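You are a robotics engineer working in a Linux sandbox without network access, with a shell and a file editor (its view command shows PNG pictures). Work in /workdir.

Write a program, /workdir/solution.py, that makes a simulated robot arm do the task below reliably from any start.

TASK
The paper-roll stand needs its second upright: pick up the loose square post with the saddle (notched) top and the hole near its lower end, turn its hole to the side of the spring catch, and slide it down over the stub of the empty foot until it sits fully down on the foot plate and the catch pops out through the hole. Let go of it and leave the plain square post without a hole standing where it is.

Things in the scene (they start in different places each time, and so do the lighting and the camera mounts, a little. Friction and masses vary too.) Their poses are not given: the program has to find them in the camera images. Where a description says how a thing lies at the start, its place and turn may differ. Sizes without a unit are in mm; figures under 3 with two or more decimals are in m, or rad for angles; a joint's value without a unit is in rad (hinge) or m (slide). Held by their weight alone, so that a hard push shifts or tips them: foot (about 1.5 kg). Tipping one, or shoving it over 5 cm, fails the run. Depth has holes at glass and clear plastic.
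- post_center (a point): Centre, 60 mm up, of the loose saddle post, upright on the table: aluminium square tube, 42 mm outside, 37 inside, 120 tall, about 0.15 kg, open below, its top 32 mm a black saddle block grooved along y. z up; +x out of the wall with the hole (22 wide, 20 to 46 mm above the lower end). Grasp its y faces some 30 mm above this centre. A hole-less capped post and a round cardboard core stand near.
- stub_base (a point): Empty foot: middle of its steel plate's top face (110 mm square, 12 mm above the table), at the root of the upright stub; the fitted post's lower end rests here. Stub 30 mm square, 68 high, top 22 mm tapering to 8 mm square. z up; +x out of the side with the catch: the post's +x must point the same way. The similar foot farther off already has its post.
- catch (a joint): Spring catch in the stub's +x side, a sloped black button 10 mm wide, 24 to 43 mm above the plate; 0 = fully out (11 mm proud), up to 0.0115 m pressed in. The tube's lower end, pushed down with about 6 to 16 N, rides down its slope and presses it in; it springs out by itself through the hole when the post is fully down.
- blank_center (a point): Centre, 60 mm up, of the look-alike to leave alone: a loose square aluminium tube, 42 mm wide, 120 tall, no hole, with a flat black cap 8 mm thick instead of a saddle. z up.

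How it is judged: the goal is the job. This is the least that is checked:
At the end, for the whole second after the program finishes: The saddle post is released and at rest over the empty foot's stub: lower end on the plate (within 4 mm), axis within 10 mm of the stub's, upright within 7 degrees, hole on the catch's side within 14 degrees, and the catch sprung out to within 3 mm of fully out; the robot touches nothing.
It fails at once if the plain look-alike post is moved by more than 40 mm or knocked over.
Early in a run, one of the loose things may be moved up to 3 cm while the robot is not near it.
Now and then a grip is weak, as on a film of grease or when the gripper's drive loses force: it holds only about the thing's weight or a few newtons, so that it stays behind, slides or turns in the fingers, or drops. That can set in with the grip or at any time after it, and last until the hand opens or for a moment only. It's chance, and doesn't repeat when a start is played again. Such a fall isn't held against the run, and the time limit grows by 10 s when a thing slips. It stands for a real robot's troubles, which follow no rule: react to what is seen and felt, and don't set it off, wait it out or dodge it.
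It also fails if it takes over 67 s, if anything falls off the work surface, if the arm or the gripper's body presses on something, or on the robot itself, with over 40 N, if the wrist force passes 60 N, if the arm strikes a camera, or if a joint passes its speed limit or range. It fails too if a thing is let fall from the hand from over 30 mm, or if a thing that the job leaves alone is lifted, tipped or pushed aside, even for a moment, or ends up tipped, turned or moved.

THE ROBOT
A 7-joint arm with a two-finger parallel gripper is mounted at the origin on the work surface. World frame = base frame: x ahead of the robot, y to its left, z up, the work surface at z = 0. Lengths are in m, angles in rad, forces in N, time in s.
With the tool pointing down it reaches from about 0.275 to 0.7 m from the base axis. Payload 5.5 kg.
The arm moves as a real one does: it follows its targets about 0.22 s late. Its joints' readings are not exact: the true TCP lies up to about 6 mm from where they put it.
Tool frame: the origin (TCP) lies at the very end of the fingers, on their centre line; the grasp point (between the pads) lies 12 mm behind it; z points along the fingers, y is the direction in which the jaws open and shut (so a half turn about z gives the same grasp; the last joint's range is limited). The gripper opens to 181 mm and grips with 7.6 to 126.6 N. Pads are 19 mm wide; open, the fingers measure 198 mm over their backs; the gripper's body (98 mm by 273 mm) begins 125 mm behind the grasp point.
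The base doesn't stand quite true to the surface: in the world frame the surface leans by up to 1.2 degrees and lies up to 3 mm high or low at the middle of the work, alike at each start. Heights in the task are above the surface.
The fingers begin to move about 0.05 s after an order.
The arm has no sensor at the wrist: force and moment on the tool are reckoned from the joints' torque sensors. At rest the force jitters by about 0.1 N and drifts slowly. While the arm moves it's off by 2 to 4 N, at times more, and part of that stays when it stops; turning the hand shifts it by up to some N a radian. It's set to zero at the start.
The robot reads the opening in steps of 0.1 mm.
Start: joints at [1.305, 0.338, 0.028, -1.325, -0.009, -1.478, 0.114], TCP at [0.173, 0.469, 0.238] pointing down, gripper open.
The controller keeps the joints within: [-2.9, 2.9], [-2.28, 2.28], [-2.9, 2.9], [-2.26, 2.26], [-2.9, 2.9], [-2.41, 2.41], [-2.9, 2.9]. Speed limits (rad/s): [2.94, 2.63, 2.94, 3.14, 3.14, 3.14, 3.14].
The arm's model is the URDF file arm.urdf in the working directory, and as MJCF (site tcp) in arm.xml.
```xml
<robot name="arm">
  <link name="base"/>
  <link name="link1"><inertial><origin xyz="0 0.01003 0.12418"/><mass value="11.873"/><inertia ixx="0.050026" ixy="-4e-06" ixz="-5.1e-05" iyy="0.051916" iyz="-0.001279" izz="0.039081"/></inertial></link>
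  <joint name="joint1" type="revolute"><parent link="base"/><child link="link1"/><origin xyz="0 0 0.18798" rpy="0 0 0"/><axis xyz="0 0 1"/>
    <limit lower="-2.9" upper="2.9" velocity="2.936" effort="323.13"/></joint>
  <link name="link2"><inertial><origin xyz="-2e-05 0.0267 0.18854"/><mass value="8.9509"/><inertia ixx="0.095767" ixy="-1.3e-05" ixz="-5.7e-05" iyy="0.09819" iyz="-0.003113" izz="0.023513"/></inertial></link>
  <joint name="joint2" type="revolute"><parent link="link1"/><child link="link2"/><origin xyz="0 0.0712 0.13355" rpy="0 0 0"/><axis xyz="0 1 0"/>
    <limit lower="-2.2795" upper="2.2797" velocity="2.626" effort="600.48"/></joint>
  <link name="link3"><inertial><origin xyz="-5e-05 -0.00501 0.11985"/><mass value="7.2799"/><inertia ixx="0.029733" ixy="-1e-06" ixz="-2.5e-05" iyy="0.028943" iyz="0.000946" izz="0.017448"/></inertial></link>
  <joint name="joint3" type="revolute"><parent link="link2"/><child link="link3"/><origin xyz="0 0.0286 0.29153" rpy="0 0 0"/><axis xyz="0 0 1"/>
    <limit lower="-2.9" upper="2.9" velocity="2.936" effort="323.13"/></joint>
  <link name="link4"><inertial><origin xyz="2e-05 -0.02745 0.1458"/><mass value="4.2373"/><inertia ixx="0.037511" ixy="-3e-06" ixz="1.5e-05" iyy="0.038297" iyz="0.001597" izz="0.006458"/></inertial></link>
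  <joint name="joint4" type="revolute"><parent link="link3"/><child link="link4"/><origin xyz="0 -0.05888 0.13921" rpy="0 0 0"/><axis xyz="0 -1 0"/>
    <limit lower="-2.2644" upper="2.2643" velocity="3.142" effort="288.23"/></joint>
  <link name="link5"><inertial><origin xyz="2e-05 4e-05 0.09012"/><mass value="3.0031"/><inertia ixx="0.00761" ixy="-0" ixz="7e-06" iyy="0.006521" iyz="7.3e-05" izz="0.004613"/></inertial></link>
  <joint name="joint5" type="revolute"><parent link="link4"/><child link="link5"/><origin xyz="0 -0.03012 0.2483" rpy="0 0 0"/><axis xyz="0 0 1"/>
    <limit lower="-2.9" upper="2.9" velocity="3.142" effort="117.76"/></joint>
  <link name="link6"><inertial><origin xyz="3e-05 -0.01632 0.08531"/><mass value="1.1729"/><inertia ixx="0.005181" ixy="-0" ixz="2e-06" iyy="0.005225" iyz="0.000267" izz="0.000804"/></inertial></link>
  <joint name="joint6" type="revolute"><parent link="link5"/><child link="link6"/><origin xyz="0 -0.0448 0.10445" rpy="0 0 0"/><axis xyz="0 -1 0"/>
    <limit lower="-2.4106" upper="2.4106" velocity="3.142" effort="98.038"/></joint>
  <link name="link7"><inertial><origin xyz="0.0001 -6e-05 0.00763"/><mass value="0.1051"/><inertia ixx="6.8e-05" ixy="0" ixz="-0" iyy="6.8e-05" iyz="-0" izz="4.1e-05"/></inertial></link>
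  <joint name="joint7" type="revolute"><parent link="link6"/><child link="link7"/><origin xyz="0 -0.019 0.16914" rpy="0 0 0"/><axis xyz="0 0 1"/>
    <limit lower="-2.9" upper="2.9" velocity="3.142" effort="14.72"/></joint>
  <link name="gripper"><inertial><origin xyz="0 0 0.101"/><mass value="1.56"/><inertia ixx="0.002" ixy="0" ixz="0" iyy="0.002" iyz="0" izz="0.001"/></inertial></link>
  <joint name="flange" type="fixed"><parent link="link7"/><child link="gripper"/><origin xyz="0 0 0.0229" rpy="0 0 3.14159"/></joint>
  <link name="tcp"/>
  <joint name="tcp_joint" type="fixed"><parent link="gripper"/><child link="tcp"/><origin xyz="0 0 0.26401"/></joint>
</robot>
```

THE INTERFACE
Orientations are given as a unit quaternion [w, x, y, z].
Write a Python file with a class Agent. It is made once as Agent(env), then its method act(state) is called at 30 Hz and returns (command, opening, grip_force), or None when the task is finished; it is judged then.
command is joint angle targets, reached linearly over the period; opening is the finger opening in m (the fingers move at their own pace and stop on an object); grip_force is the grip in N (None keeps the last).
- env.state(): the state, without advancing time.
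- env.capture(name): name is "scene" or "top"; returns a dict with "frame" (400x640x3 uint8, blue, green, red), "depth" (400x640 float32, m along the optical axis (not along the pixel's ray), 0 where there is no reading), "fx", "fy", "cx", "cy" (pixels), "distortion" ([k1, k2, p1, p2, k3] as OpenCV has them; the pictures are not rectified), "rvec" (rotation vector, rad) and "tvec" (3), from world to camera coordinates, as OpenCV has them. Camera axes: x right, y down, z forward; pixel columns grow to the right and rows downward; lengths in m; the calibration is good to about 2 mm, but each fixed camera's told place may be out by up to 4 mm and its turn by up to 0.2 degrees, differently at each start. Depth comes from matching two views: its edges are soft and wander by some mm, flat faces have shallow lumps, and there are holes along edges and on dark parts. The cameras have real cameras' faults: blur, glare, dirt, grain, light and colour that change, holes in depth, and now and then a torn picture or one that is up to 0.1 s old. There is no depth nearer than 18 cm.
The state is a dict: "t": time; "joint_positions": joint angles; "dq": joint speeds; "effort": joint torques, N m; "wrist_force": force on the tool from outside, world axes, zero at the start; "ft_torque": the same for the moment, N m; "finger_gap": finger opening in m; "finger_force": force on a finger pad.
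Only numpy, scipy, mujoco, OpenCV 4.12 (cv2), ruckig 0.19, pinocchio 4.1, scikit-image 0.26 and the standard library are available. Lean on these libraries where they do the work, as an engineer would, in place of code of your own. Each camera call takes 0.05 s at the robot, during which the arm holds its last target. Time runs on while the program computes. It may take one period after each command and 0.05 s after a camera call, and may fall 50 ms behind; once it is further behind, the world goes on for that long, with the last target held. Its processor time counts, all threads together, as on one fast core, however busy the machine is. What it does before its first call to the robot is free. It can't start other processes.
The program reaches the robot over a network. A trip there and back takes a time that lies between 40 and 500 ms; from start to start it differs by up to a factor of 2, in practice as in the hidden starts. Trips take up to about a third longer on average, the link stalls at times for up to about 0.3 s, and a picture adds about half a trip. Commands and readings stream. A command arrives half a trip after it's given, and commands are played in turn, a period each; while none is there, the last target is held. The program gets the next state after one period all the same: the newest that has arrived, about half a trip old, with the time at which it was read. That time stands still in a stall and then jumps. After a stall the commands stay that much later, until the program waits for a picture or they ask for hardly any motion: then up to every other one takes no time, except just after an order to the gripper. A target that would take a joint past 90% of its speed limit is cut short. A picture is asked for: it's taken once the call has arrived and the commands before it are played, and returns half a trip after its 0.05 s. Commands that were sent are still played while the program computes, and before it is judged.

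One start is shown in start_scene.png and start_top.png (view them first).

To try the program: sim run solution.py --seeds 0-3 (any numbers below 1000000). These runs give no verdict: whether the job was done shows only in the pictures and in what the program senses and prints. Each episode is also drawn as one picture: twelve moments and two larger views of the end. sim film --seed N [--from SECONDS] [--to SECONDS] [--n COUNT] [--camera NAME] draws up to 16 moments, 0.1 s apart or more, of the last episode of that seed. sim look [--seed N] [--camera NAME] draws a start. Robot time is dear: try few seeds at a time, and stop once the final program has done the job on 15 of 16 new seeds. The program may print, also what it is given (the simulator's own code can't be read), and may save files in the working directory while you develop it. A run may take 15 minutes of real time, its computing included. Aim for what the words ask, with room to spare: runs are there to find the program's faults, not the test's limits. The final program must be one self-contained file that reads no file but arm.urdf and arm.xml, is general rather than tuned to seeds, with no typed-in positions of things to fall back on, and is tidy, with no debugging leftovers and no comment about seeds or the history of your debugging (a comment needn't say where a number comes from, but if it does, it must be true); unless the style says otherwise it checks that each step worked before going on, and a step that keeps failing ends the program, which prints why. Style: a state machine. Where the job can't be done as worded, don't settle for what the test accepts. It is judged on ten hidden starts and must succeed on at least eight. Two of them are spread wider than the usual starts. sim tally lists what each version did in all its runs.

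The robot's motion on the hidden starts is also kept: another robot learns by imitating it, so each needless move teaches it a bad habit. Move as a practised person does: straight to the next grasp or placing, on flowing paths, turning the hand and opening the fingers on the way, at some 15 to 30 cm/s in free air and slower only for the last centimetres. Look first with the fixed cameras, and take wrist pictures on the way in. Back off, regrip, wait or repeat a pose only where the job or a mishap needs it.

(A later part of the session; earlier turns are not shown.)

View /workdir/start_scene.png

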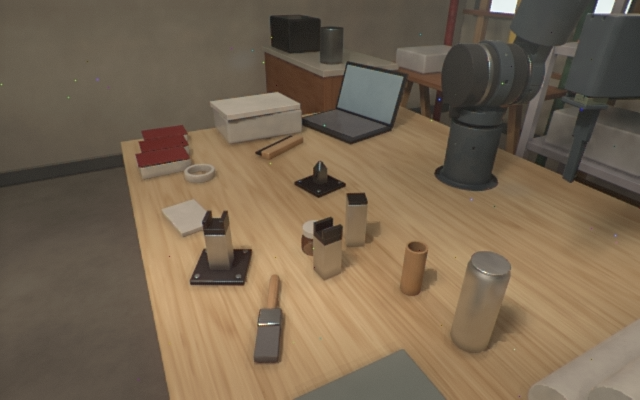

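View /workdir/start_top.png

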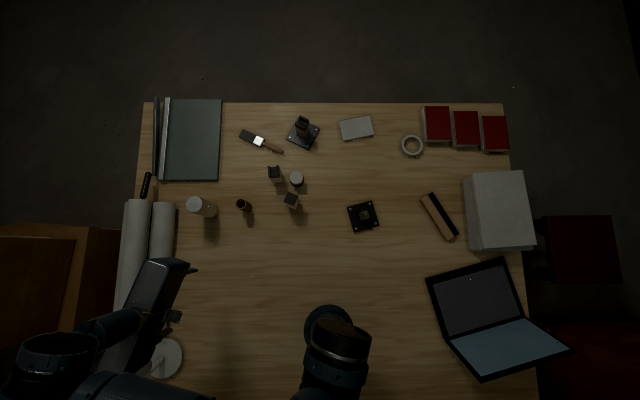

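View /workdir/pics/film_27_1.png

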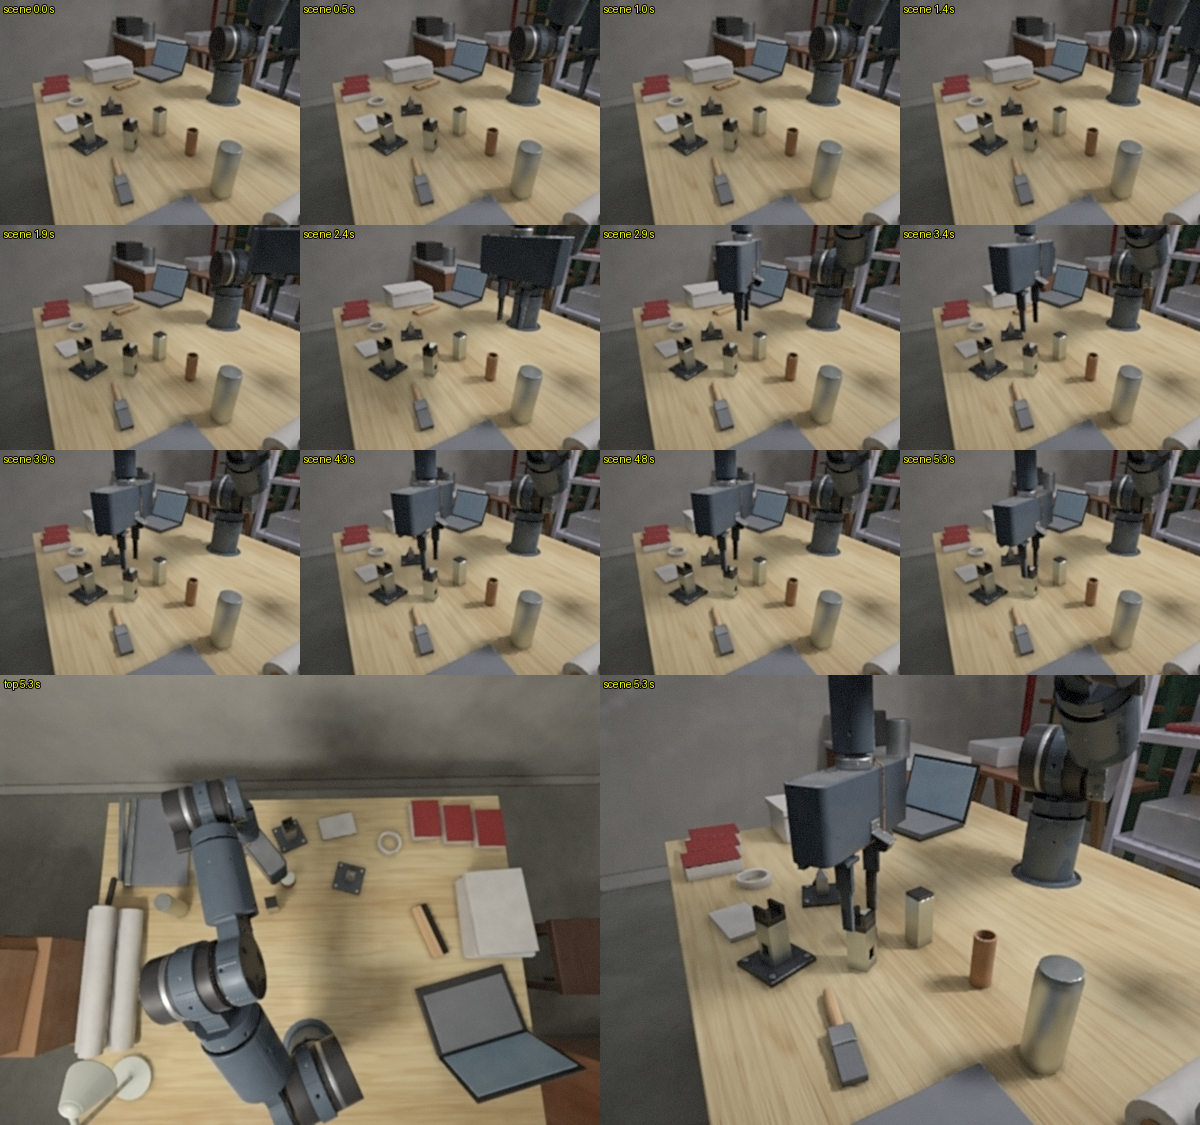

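```bash
cd /workdir; sim film --seed 1 --from 4.8 --to 5.3 --n 6 --camera scene; sim tally; python -c "
import cv2,glob,os
f=max(glob.glob('pics/*'),key=os.path.getmtime);print(f,cv2.imread(f).shape)
a=cv2.imread('pics/film_27_1.png');cv2.imwrite('pics/g.png',cv2.resize(a[840:1000,760:980],None,fx=5,fy=5,interpolation=2))"
```

View /workdir/pics/g.png

```text
picture: /workdir/pics/part_0_1.png
version 1, dev/grab.py: 4 runs, on seeds 0-3; peak wrist force 0 N, highest fall 0 mm, largest shift of a thing to be left alone 0 mm
version 2, dev/grab.py: 20 runs, on seeds 4-23; peak wrist force 0 N, highest fall 0 mm, largest shift of a thing to be left alone 0 mm
version 3, dev/exp.py: 3 runs, on seeds 0-2; peak wrist force 66 N, highest fall 0 mm, largest shift of a thing to be left alone 0 mm
The program as it stands hasn't run.
pics/part_0_1.png (600, 1200, 3)
```

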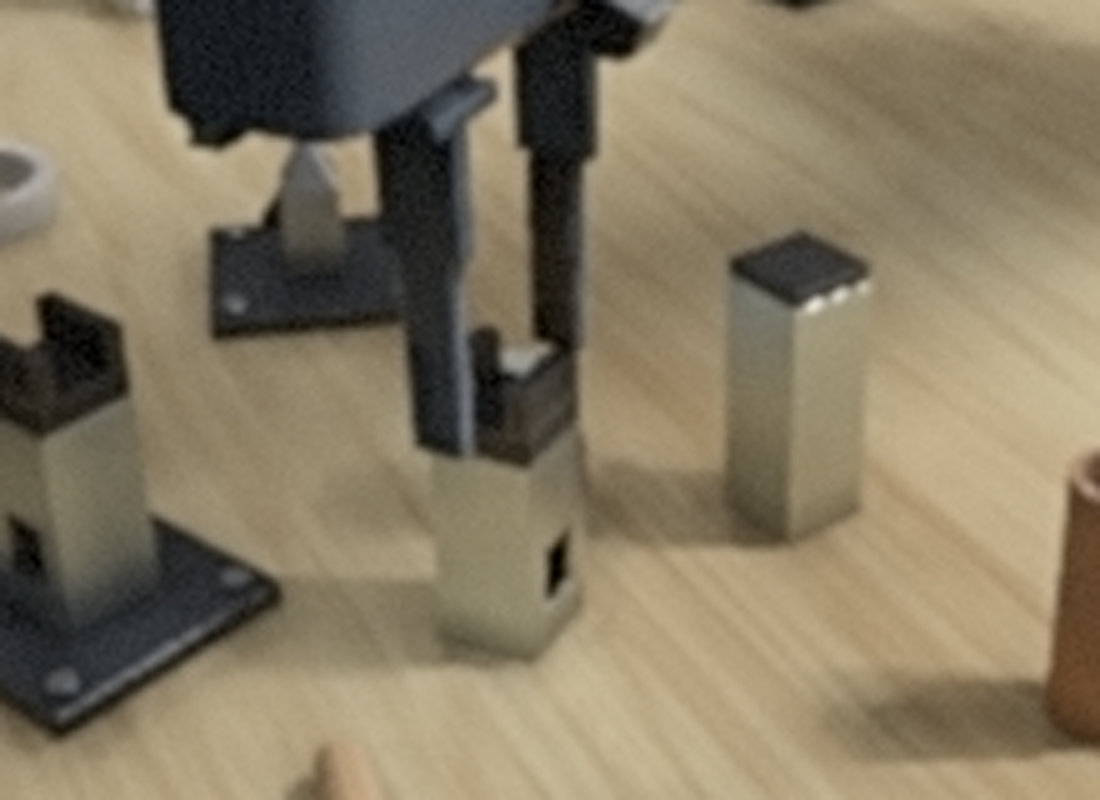

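View /workdir/pics/part_0_1.png

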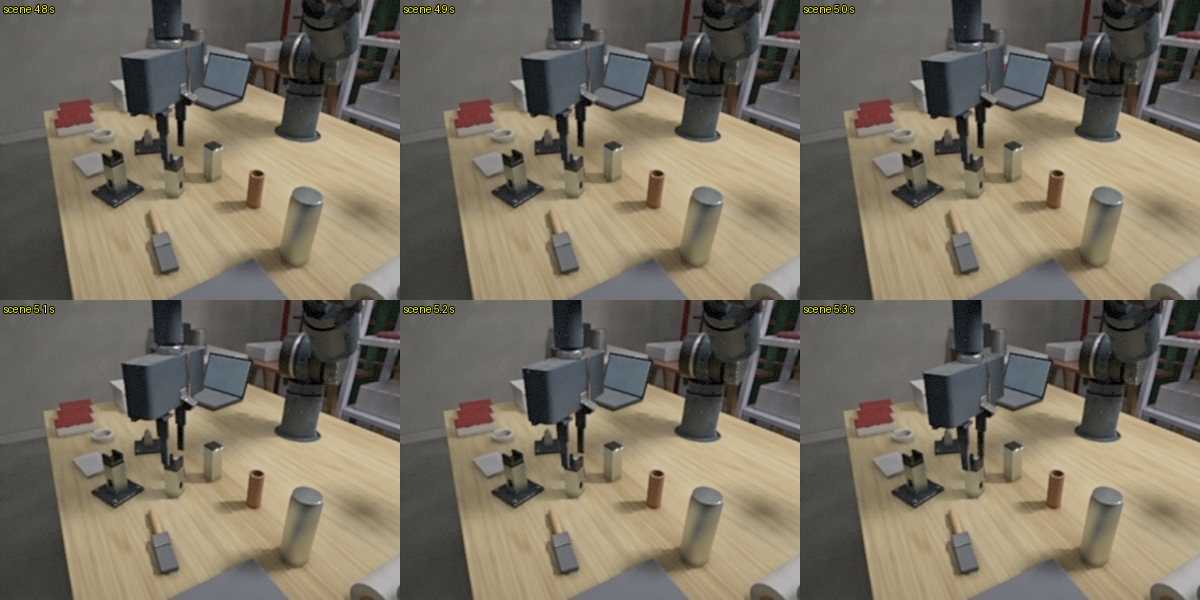

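```bash
cd /workdir; sed 's/if np.hypot(\*(P2-P)\[:2\])>.008: return/s.snap(); return/' dev/exp.py > dev/exp2.py; mkdir -p old; mv data/e*.pkl old/; sim run dev/exp2.py --seeds 1 ; python dev/t3.py
```

View /workdir/pics/g.png

```text
seed 1: ran (6.18 s, 0.11 s of it while the program computed)
  peaks (forces smoothed over 0.04 s; joint_speed as a share of its limit): {'wrist_N': 2.15, 'joint_speed': 0.34}
  printed:
    1.218058306489501 [ 6.53054621e-01  1.61563021e-01  3.58437259e-04  2.21147744e+00
     -3.70467976e-03  5.86498931e-03]
    [-0.00043775 -0.00056725  0.00049094  0.01797548  0.00370468 -0.00586499]
seed 1 drawn, picture: /workdir/pics/film_28_1.png
1 run
data/e1799214579439.pkl
```

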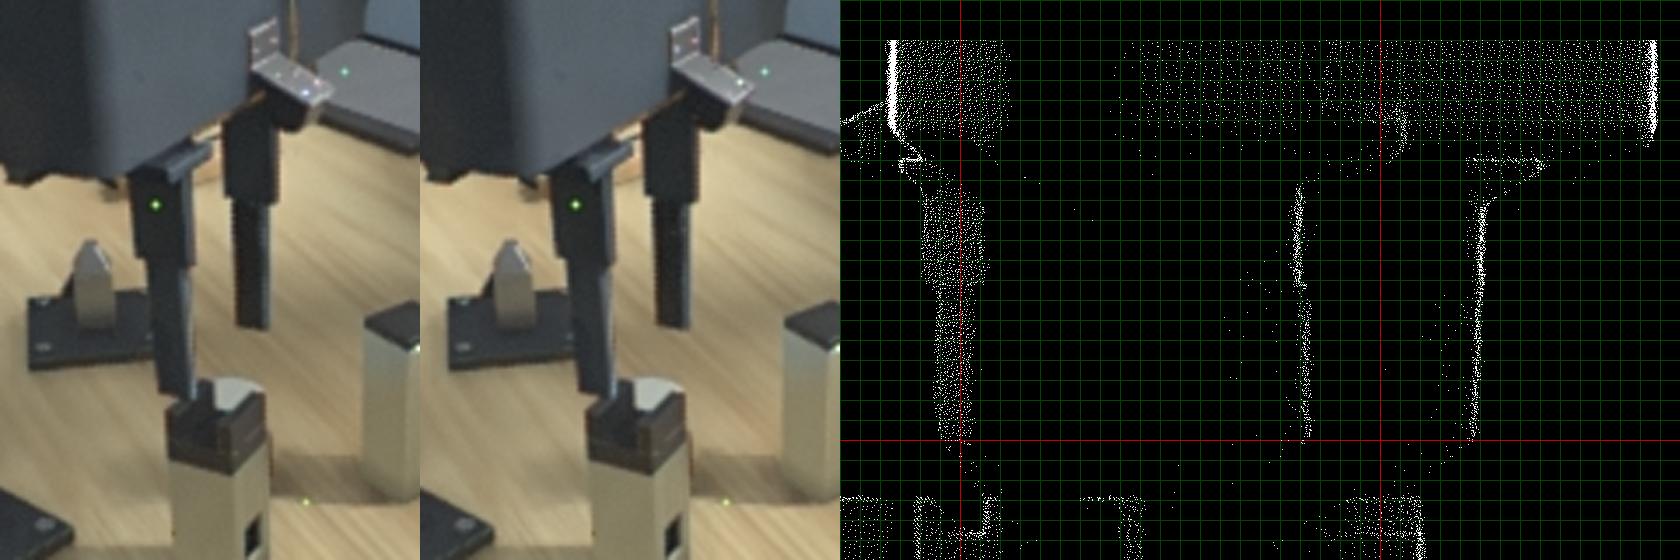

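```bash
cd /workdir; python - <<'E'
s=open('dev/exp.py').read()
i=s.index("        if np.hypot(*(P2-P)")
s=s[:i]+'''        for c in s.move([*P[:2],.078,y],3.6,'press'):
            yield c
            if np.linalg.norm(s.st['wrist_force'])>8: break
        yield from s.move(s.x+[0,0,.005,0],.2,'up')
        s.shots.pop(); s.snap(); s.snap()
'''
open('dev/exp2.py','w').write(s)
E
mv data/e*.pkl old/; sim run dev/exp2.py --seeds 1 ; python dev/t3.py
```

View /workdir/pics/g.png

```text
seed 1: stopped at 6.43 s: the force at the wrist passed 60 N (6.43 s, 0.11 s of it while the program computed)
  peaks (forces smoothed over 0.04 s; joint_speed as a share of its limit): {'wrist_N': 60.76, 'joint_speed': 0.34}
  printed:
    1.218058306489501 [ 6.53054621e-01  1.61563021e-01  3.58437259e-04  2.21147744e+00
     -3.70467976e-03  5.86498931e-03]
    [-0.00043775 -0.00056725  0.00049094  0.01797548  0.00370468 -0.00586499]
seed 1 drawn, picture: /workdir/pics/film_29_1.png
1 run
Traceback (most recent call last):
  File "/workdir/dev/t3.py", line 15, in <module>
    cv2.imwrite('pics/g.png',np.vstack(ims))
                             ~~~~~~~~~^^^^^
ValueError: need at least one array to concatenate
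```

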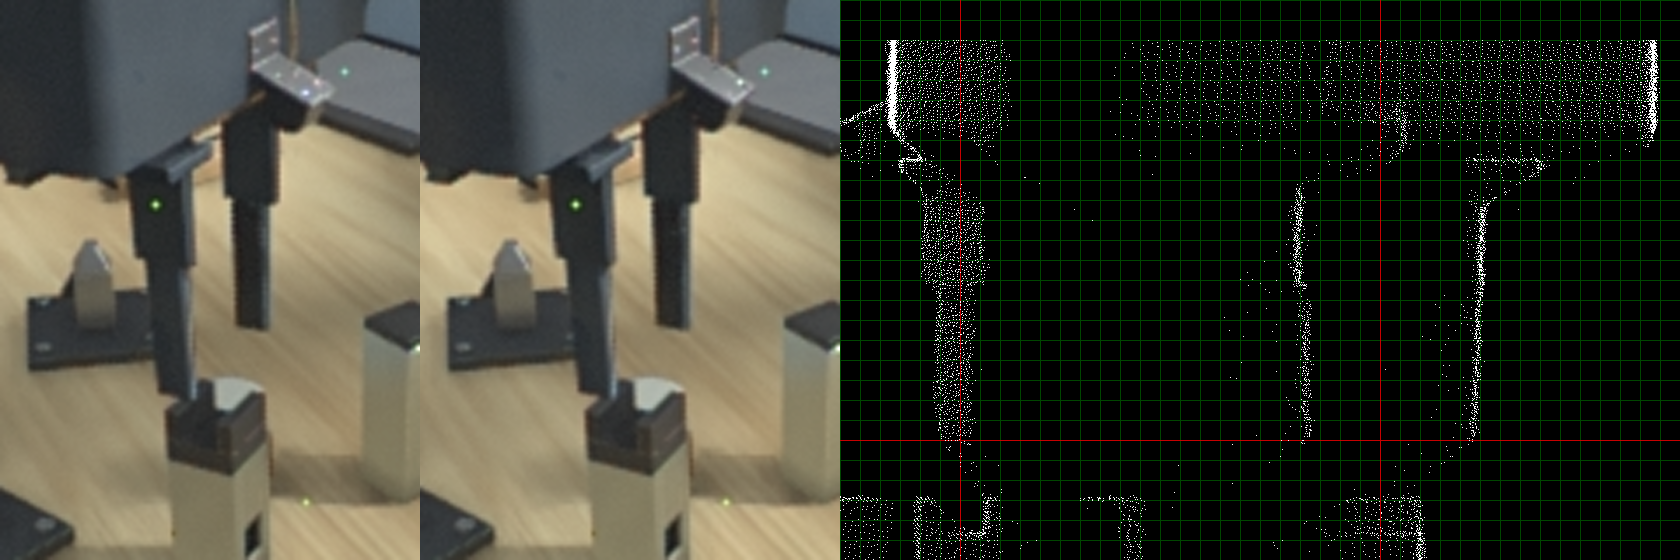

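```bash
cd /workdir; sim film --seed 1 --from 6.3 --to 6.45 --n 2 --camera top;  sim film --seed 1 --from 0 --to 6.4 --n 2 --camera scene; python -c "
import cv2,numpy as np
a=cv2.imread('pics/film_29_1.png');b=cv2.imread('pics/film_27_1.png')
cv2.imwrite('pics/g.png',np.vstack([np.hstack([cv2.resize(x[760:1000,740:980],None,fx=3.5,fy=3.5,interpolation=2),cv2.resize(x[740:980,130:370],None,fx=3.5,fy=3.5,interpolation=2)]) for x in (a,b)]))"
```

View /workdir/pics/g.png

```text
picture: /workdir/pics/part_1_1.png
picture: /workdir/pics/part_2_1.png
```

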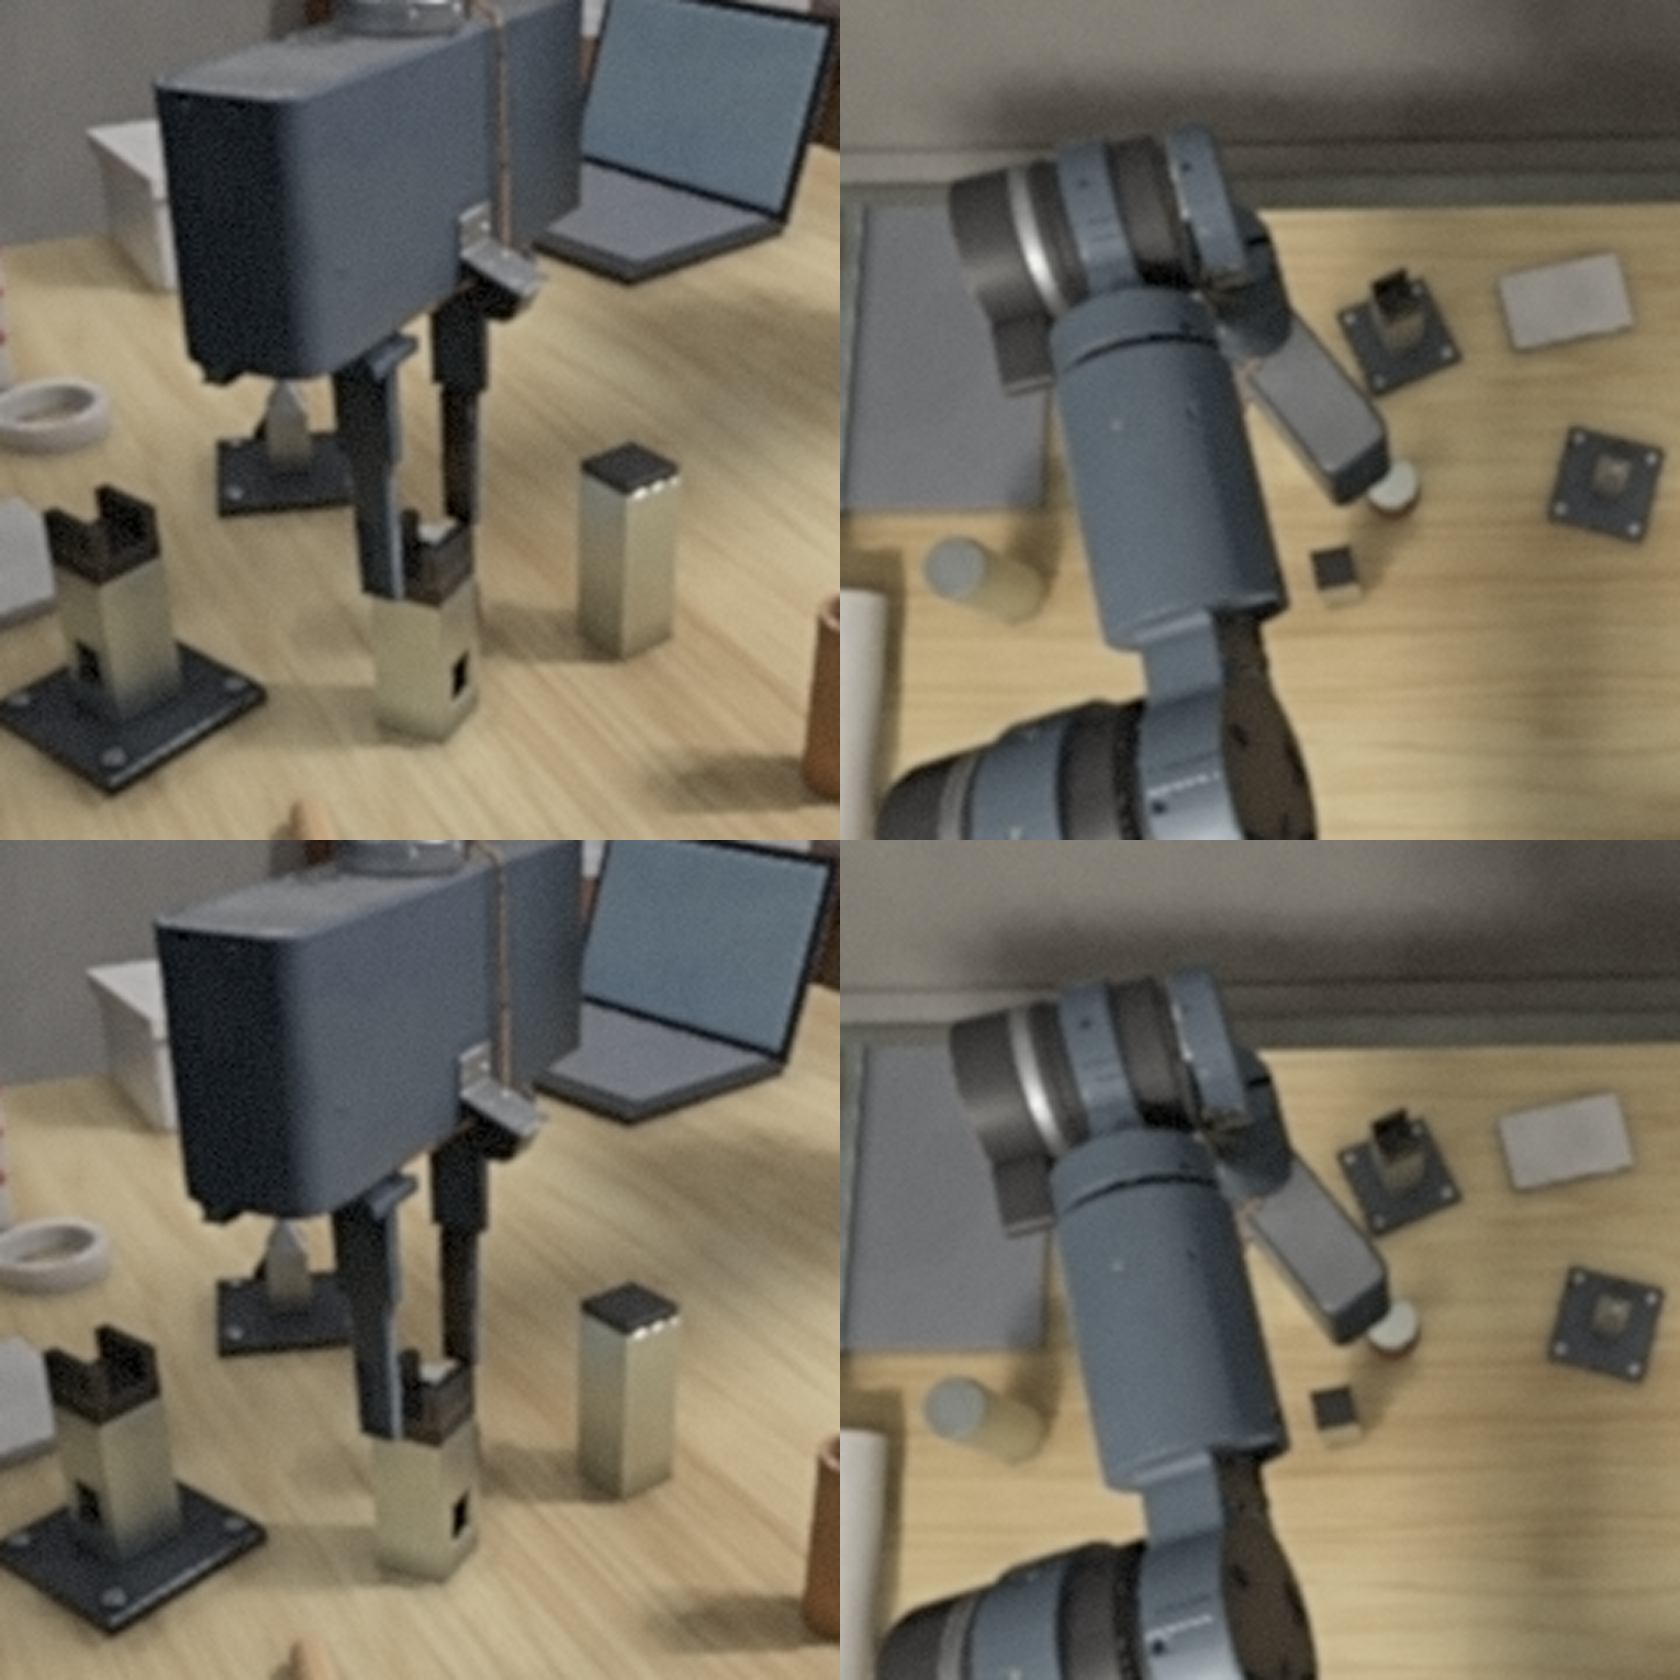

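```bash
cd /workdir; cat > dev/t4.py <<'E'
from common import *
from exp import *
log,shots,(d,P,R,o)=pickle.load(open(sorted(glob.glob('old/e*.pkl'))[-1],'rb')); cam=Camera(d[0])
a=cv2.resize(cv2.imread('pics/film_29_1.png')[675:1050,600:],(640,400)); ims=[]
x=shots[0][2]
for im in(a,shots[0][0]['frame'],d[0]['frame']):
    im=cv2.resize(im[180:340,220:330],None,fx=6,fy=6,interpolation=2)
    def dr(p,c):
        for u in cam.project(np.array(p)@rot_z(x[3]).T+[*x[:2],0])[0]: cv2.circle(im,tuple(((u+.5-[220,180])*6).astype(int).tolist()),3,c,-1)
    dr([(i*.021,j*.021,z) for i in(-1,1) for j in(-1,1) for z in(0,.12)],(0,0,255))
    dr([(-.004,j,z) for j in(-.037,.046) for z in(.15,.12,.1)],(0,255,0)); ims.append(im)
cv2.imwrite('pics/g.png',np.hstack(ims))
print(log[-1][0]['joint_positions'])
E
python dev/t4.py
```

View /workdir/pics/g.png

```text
[ 0.39262001  0.94461283 -0.24701017 -0.60145827  0.19123982 -1.62859086
  1.18629076]
```

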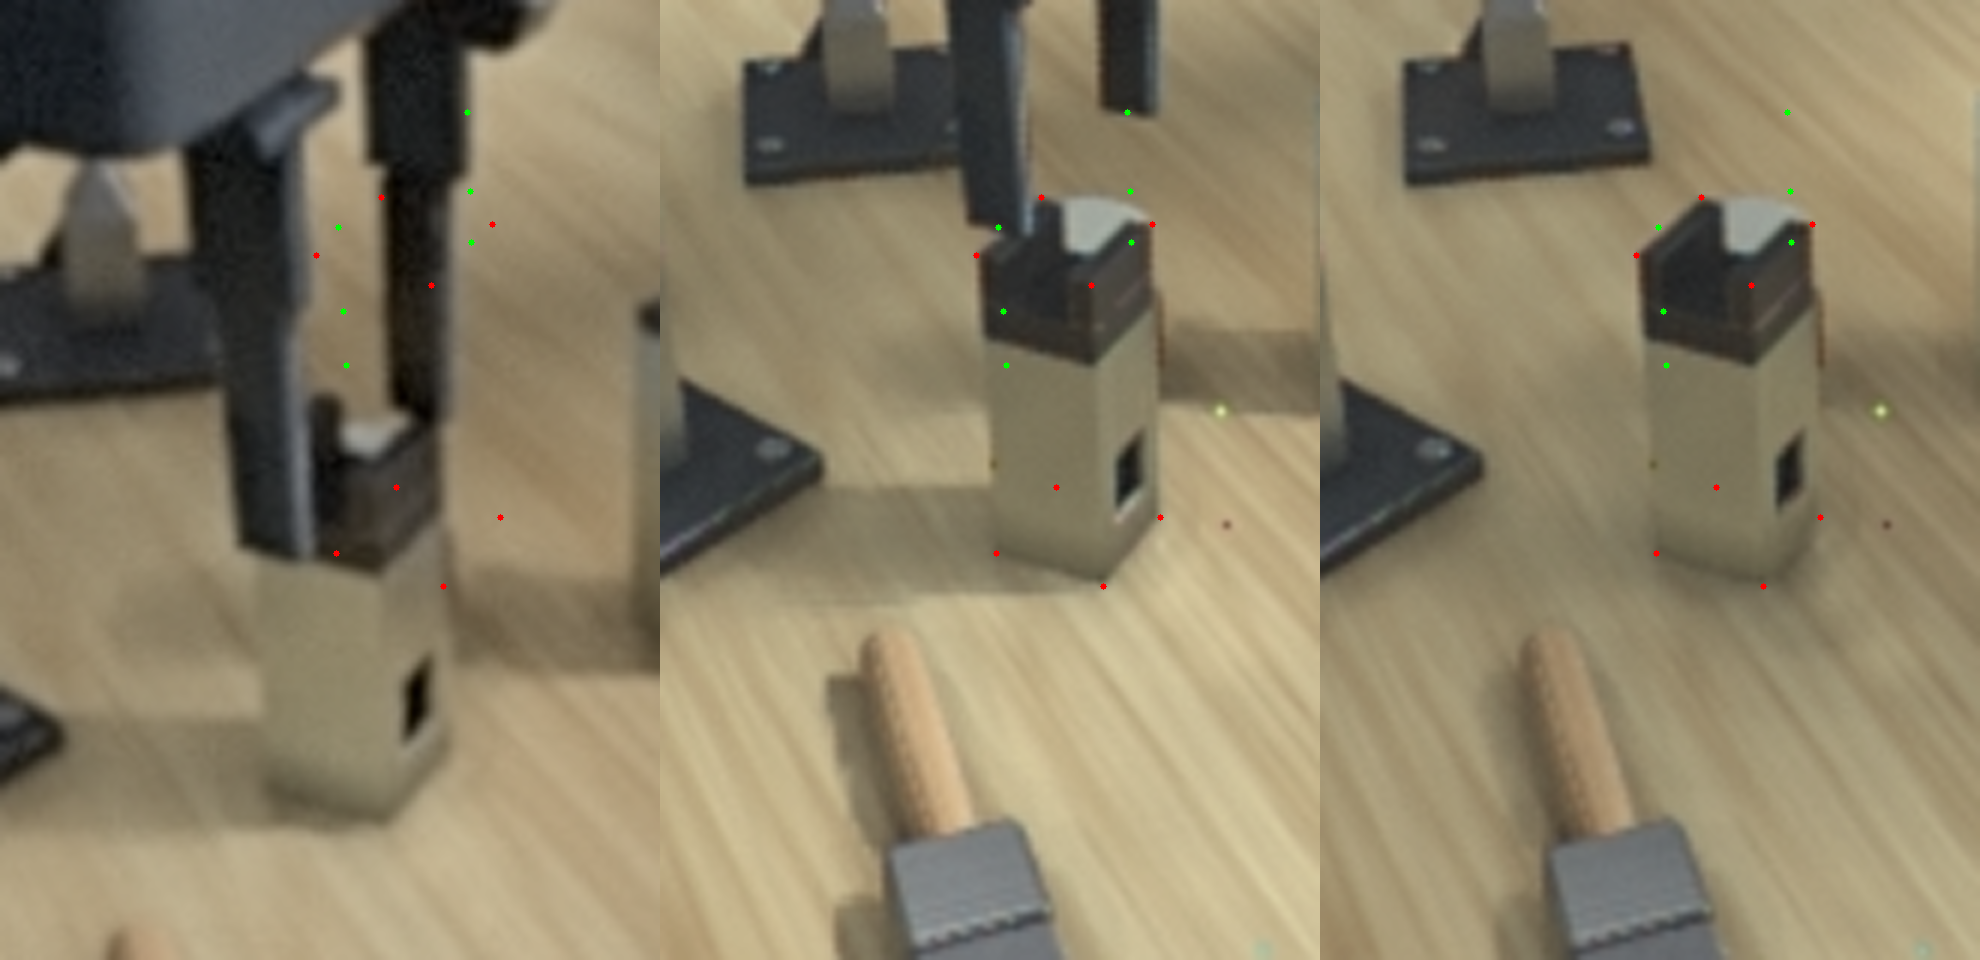

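```bash
cd /workdir; python - <<'E'
s=open('dev/exp.py').read()
i=s.index("        if np.hypot(*(P2-P)")
s=s[:i]+'''        yield from s.move([*P[:2],.124,y],.8)
        for c in s.move([*P[:2],.1,y],6,'press'):
            yield c
            if np.linalg.norm(s.st['wrist_force'])>6: break
        yield from s.move(s.x,.6,'hold'); print(s.x,s.st)
        s.shots.pop(); s.snap(); s.snap()
'''
open('dev/exp2.py','w').write(s)
E
sim run dev/exp2.py --seeds 1 ; python dev/t3.py | tail -25
```

View /workdir/pics/g.png

```text
seed 1: ran (8.09 s, 0.1 s of it while the program computed)
  peaks (forces smoothed over 0.04 s; joint_speed as a share of its limit): {'wrist_N': 2.14, 'joint_speed': 0.34}
  printed:
    1.218058306489501 [ 6.53054621e-01  1.61563021e-01  3.58437259e-04  2.21147744e+00
     -3.70467976e-03  5.86498931e-03]
    [ 0.00010669 -0.00037744  0.00022218  0.0076097   0.00370468 -0.00586499]
    [ 0.65305462  0.16156302  0.12373333 -0.93011522] {'t': 5.775, 'joint_positions': array([ 0.40791279,  0.9490872 , -0.26644356, -0.68729574,  0.20829263,
           -1.53889685,  1.17024822]), 'dq': array([-0.0027532 , -0.0023652 , -0.00157789, -0.00258942,  0.00092589,
            0.00253585, -0.00060299]), 'effort': array([ 11.74670478, -60.18452061, -30.27736008,   5.11432196,
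             3.64604196,   5.45560775,  -1.22495151]), 'wrist_force': array([-5.66754335,  3.29204191,  1.42806882]), 'ft_torque': array([-0.01511804,  0.09950396, -0.34163508]), 'finger_force': 0.0, 'finger_gap': 0.075}
seed 1 drawn, picture: /workdir/pics/film_30_1.png
1 run
data/e1799214701523.pkl
press 5.11 123.9 [ 0.4  0.1 17.8] [-4.5  4.   1.8] 0.075 0.0
hold 5.2 123.7 [ 0.5  0.2 13.8] [-3.9  4.6  1.8] 0.075 0.0
hold 5.31 123.7 [0.6 0.3 9.5] [-4.3  5.   1.4] 0.075 0.0
hold 5.41 123.7 [0.4 0.2 5.6] [-4.5  3.1  1.9] 0.075 0.0
hold 5.51 123.7 [0.2 0.2 2.6] [-4.8  3.   1. ] 0.075 0.0
hold 5.6 123.7 [0.1 0.1 1. ] [-5.6  3.6  0.9] 0.075 0.0
hold 5.71 123.7 [0.1 0.  0.4] [-5.5  3.2  0.9] 0.075 0.0
```

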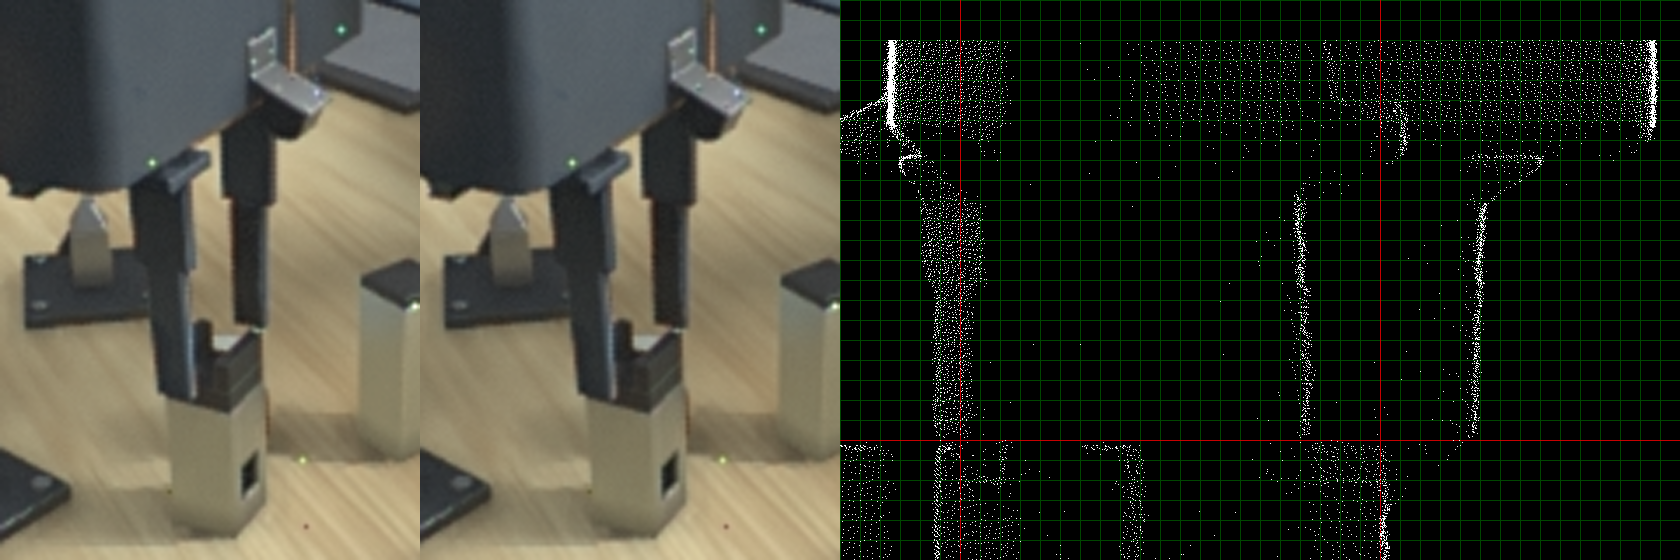

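```bash
cd /workdir; sim film --seed 1 --from 3.6 --to 5.8 --n 12 --camera scene; python -c "
import cv2,numpy as np
a=cv2.imread('pics/part_3_1.png');print(a.shape)
h=a.shape[0];w=a.shape[1]
nc=4 if h==675 else 3; W=w//nc;H=W*3//4
t=[cv2.resize(a[r*H:(r+1)*H,c*W:(c+1)*W][int(H*.35):int(H*.72),int(W*.33):int(W*.55)],(300,380),interpolation=2) for r in range(h//H) for c in range(nc)]
for x in t: x[::38,::4]=(0,255,0)
cv2.imwrite('pics/g.png',np.vstack([np.hstack(t[:6]),np.hstack(t[6:12])]))"
```

View /workdir/pics/g.png

```text
picture: /workdir/pics/part_3_1.png
(675, 1200, 3)
```

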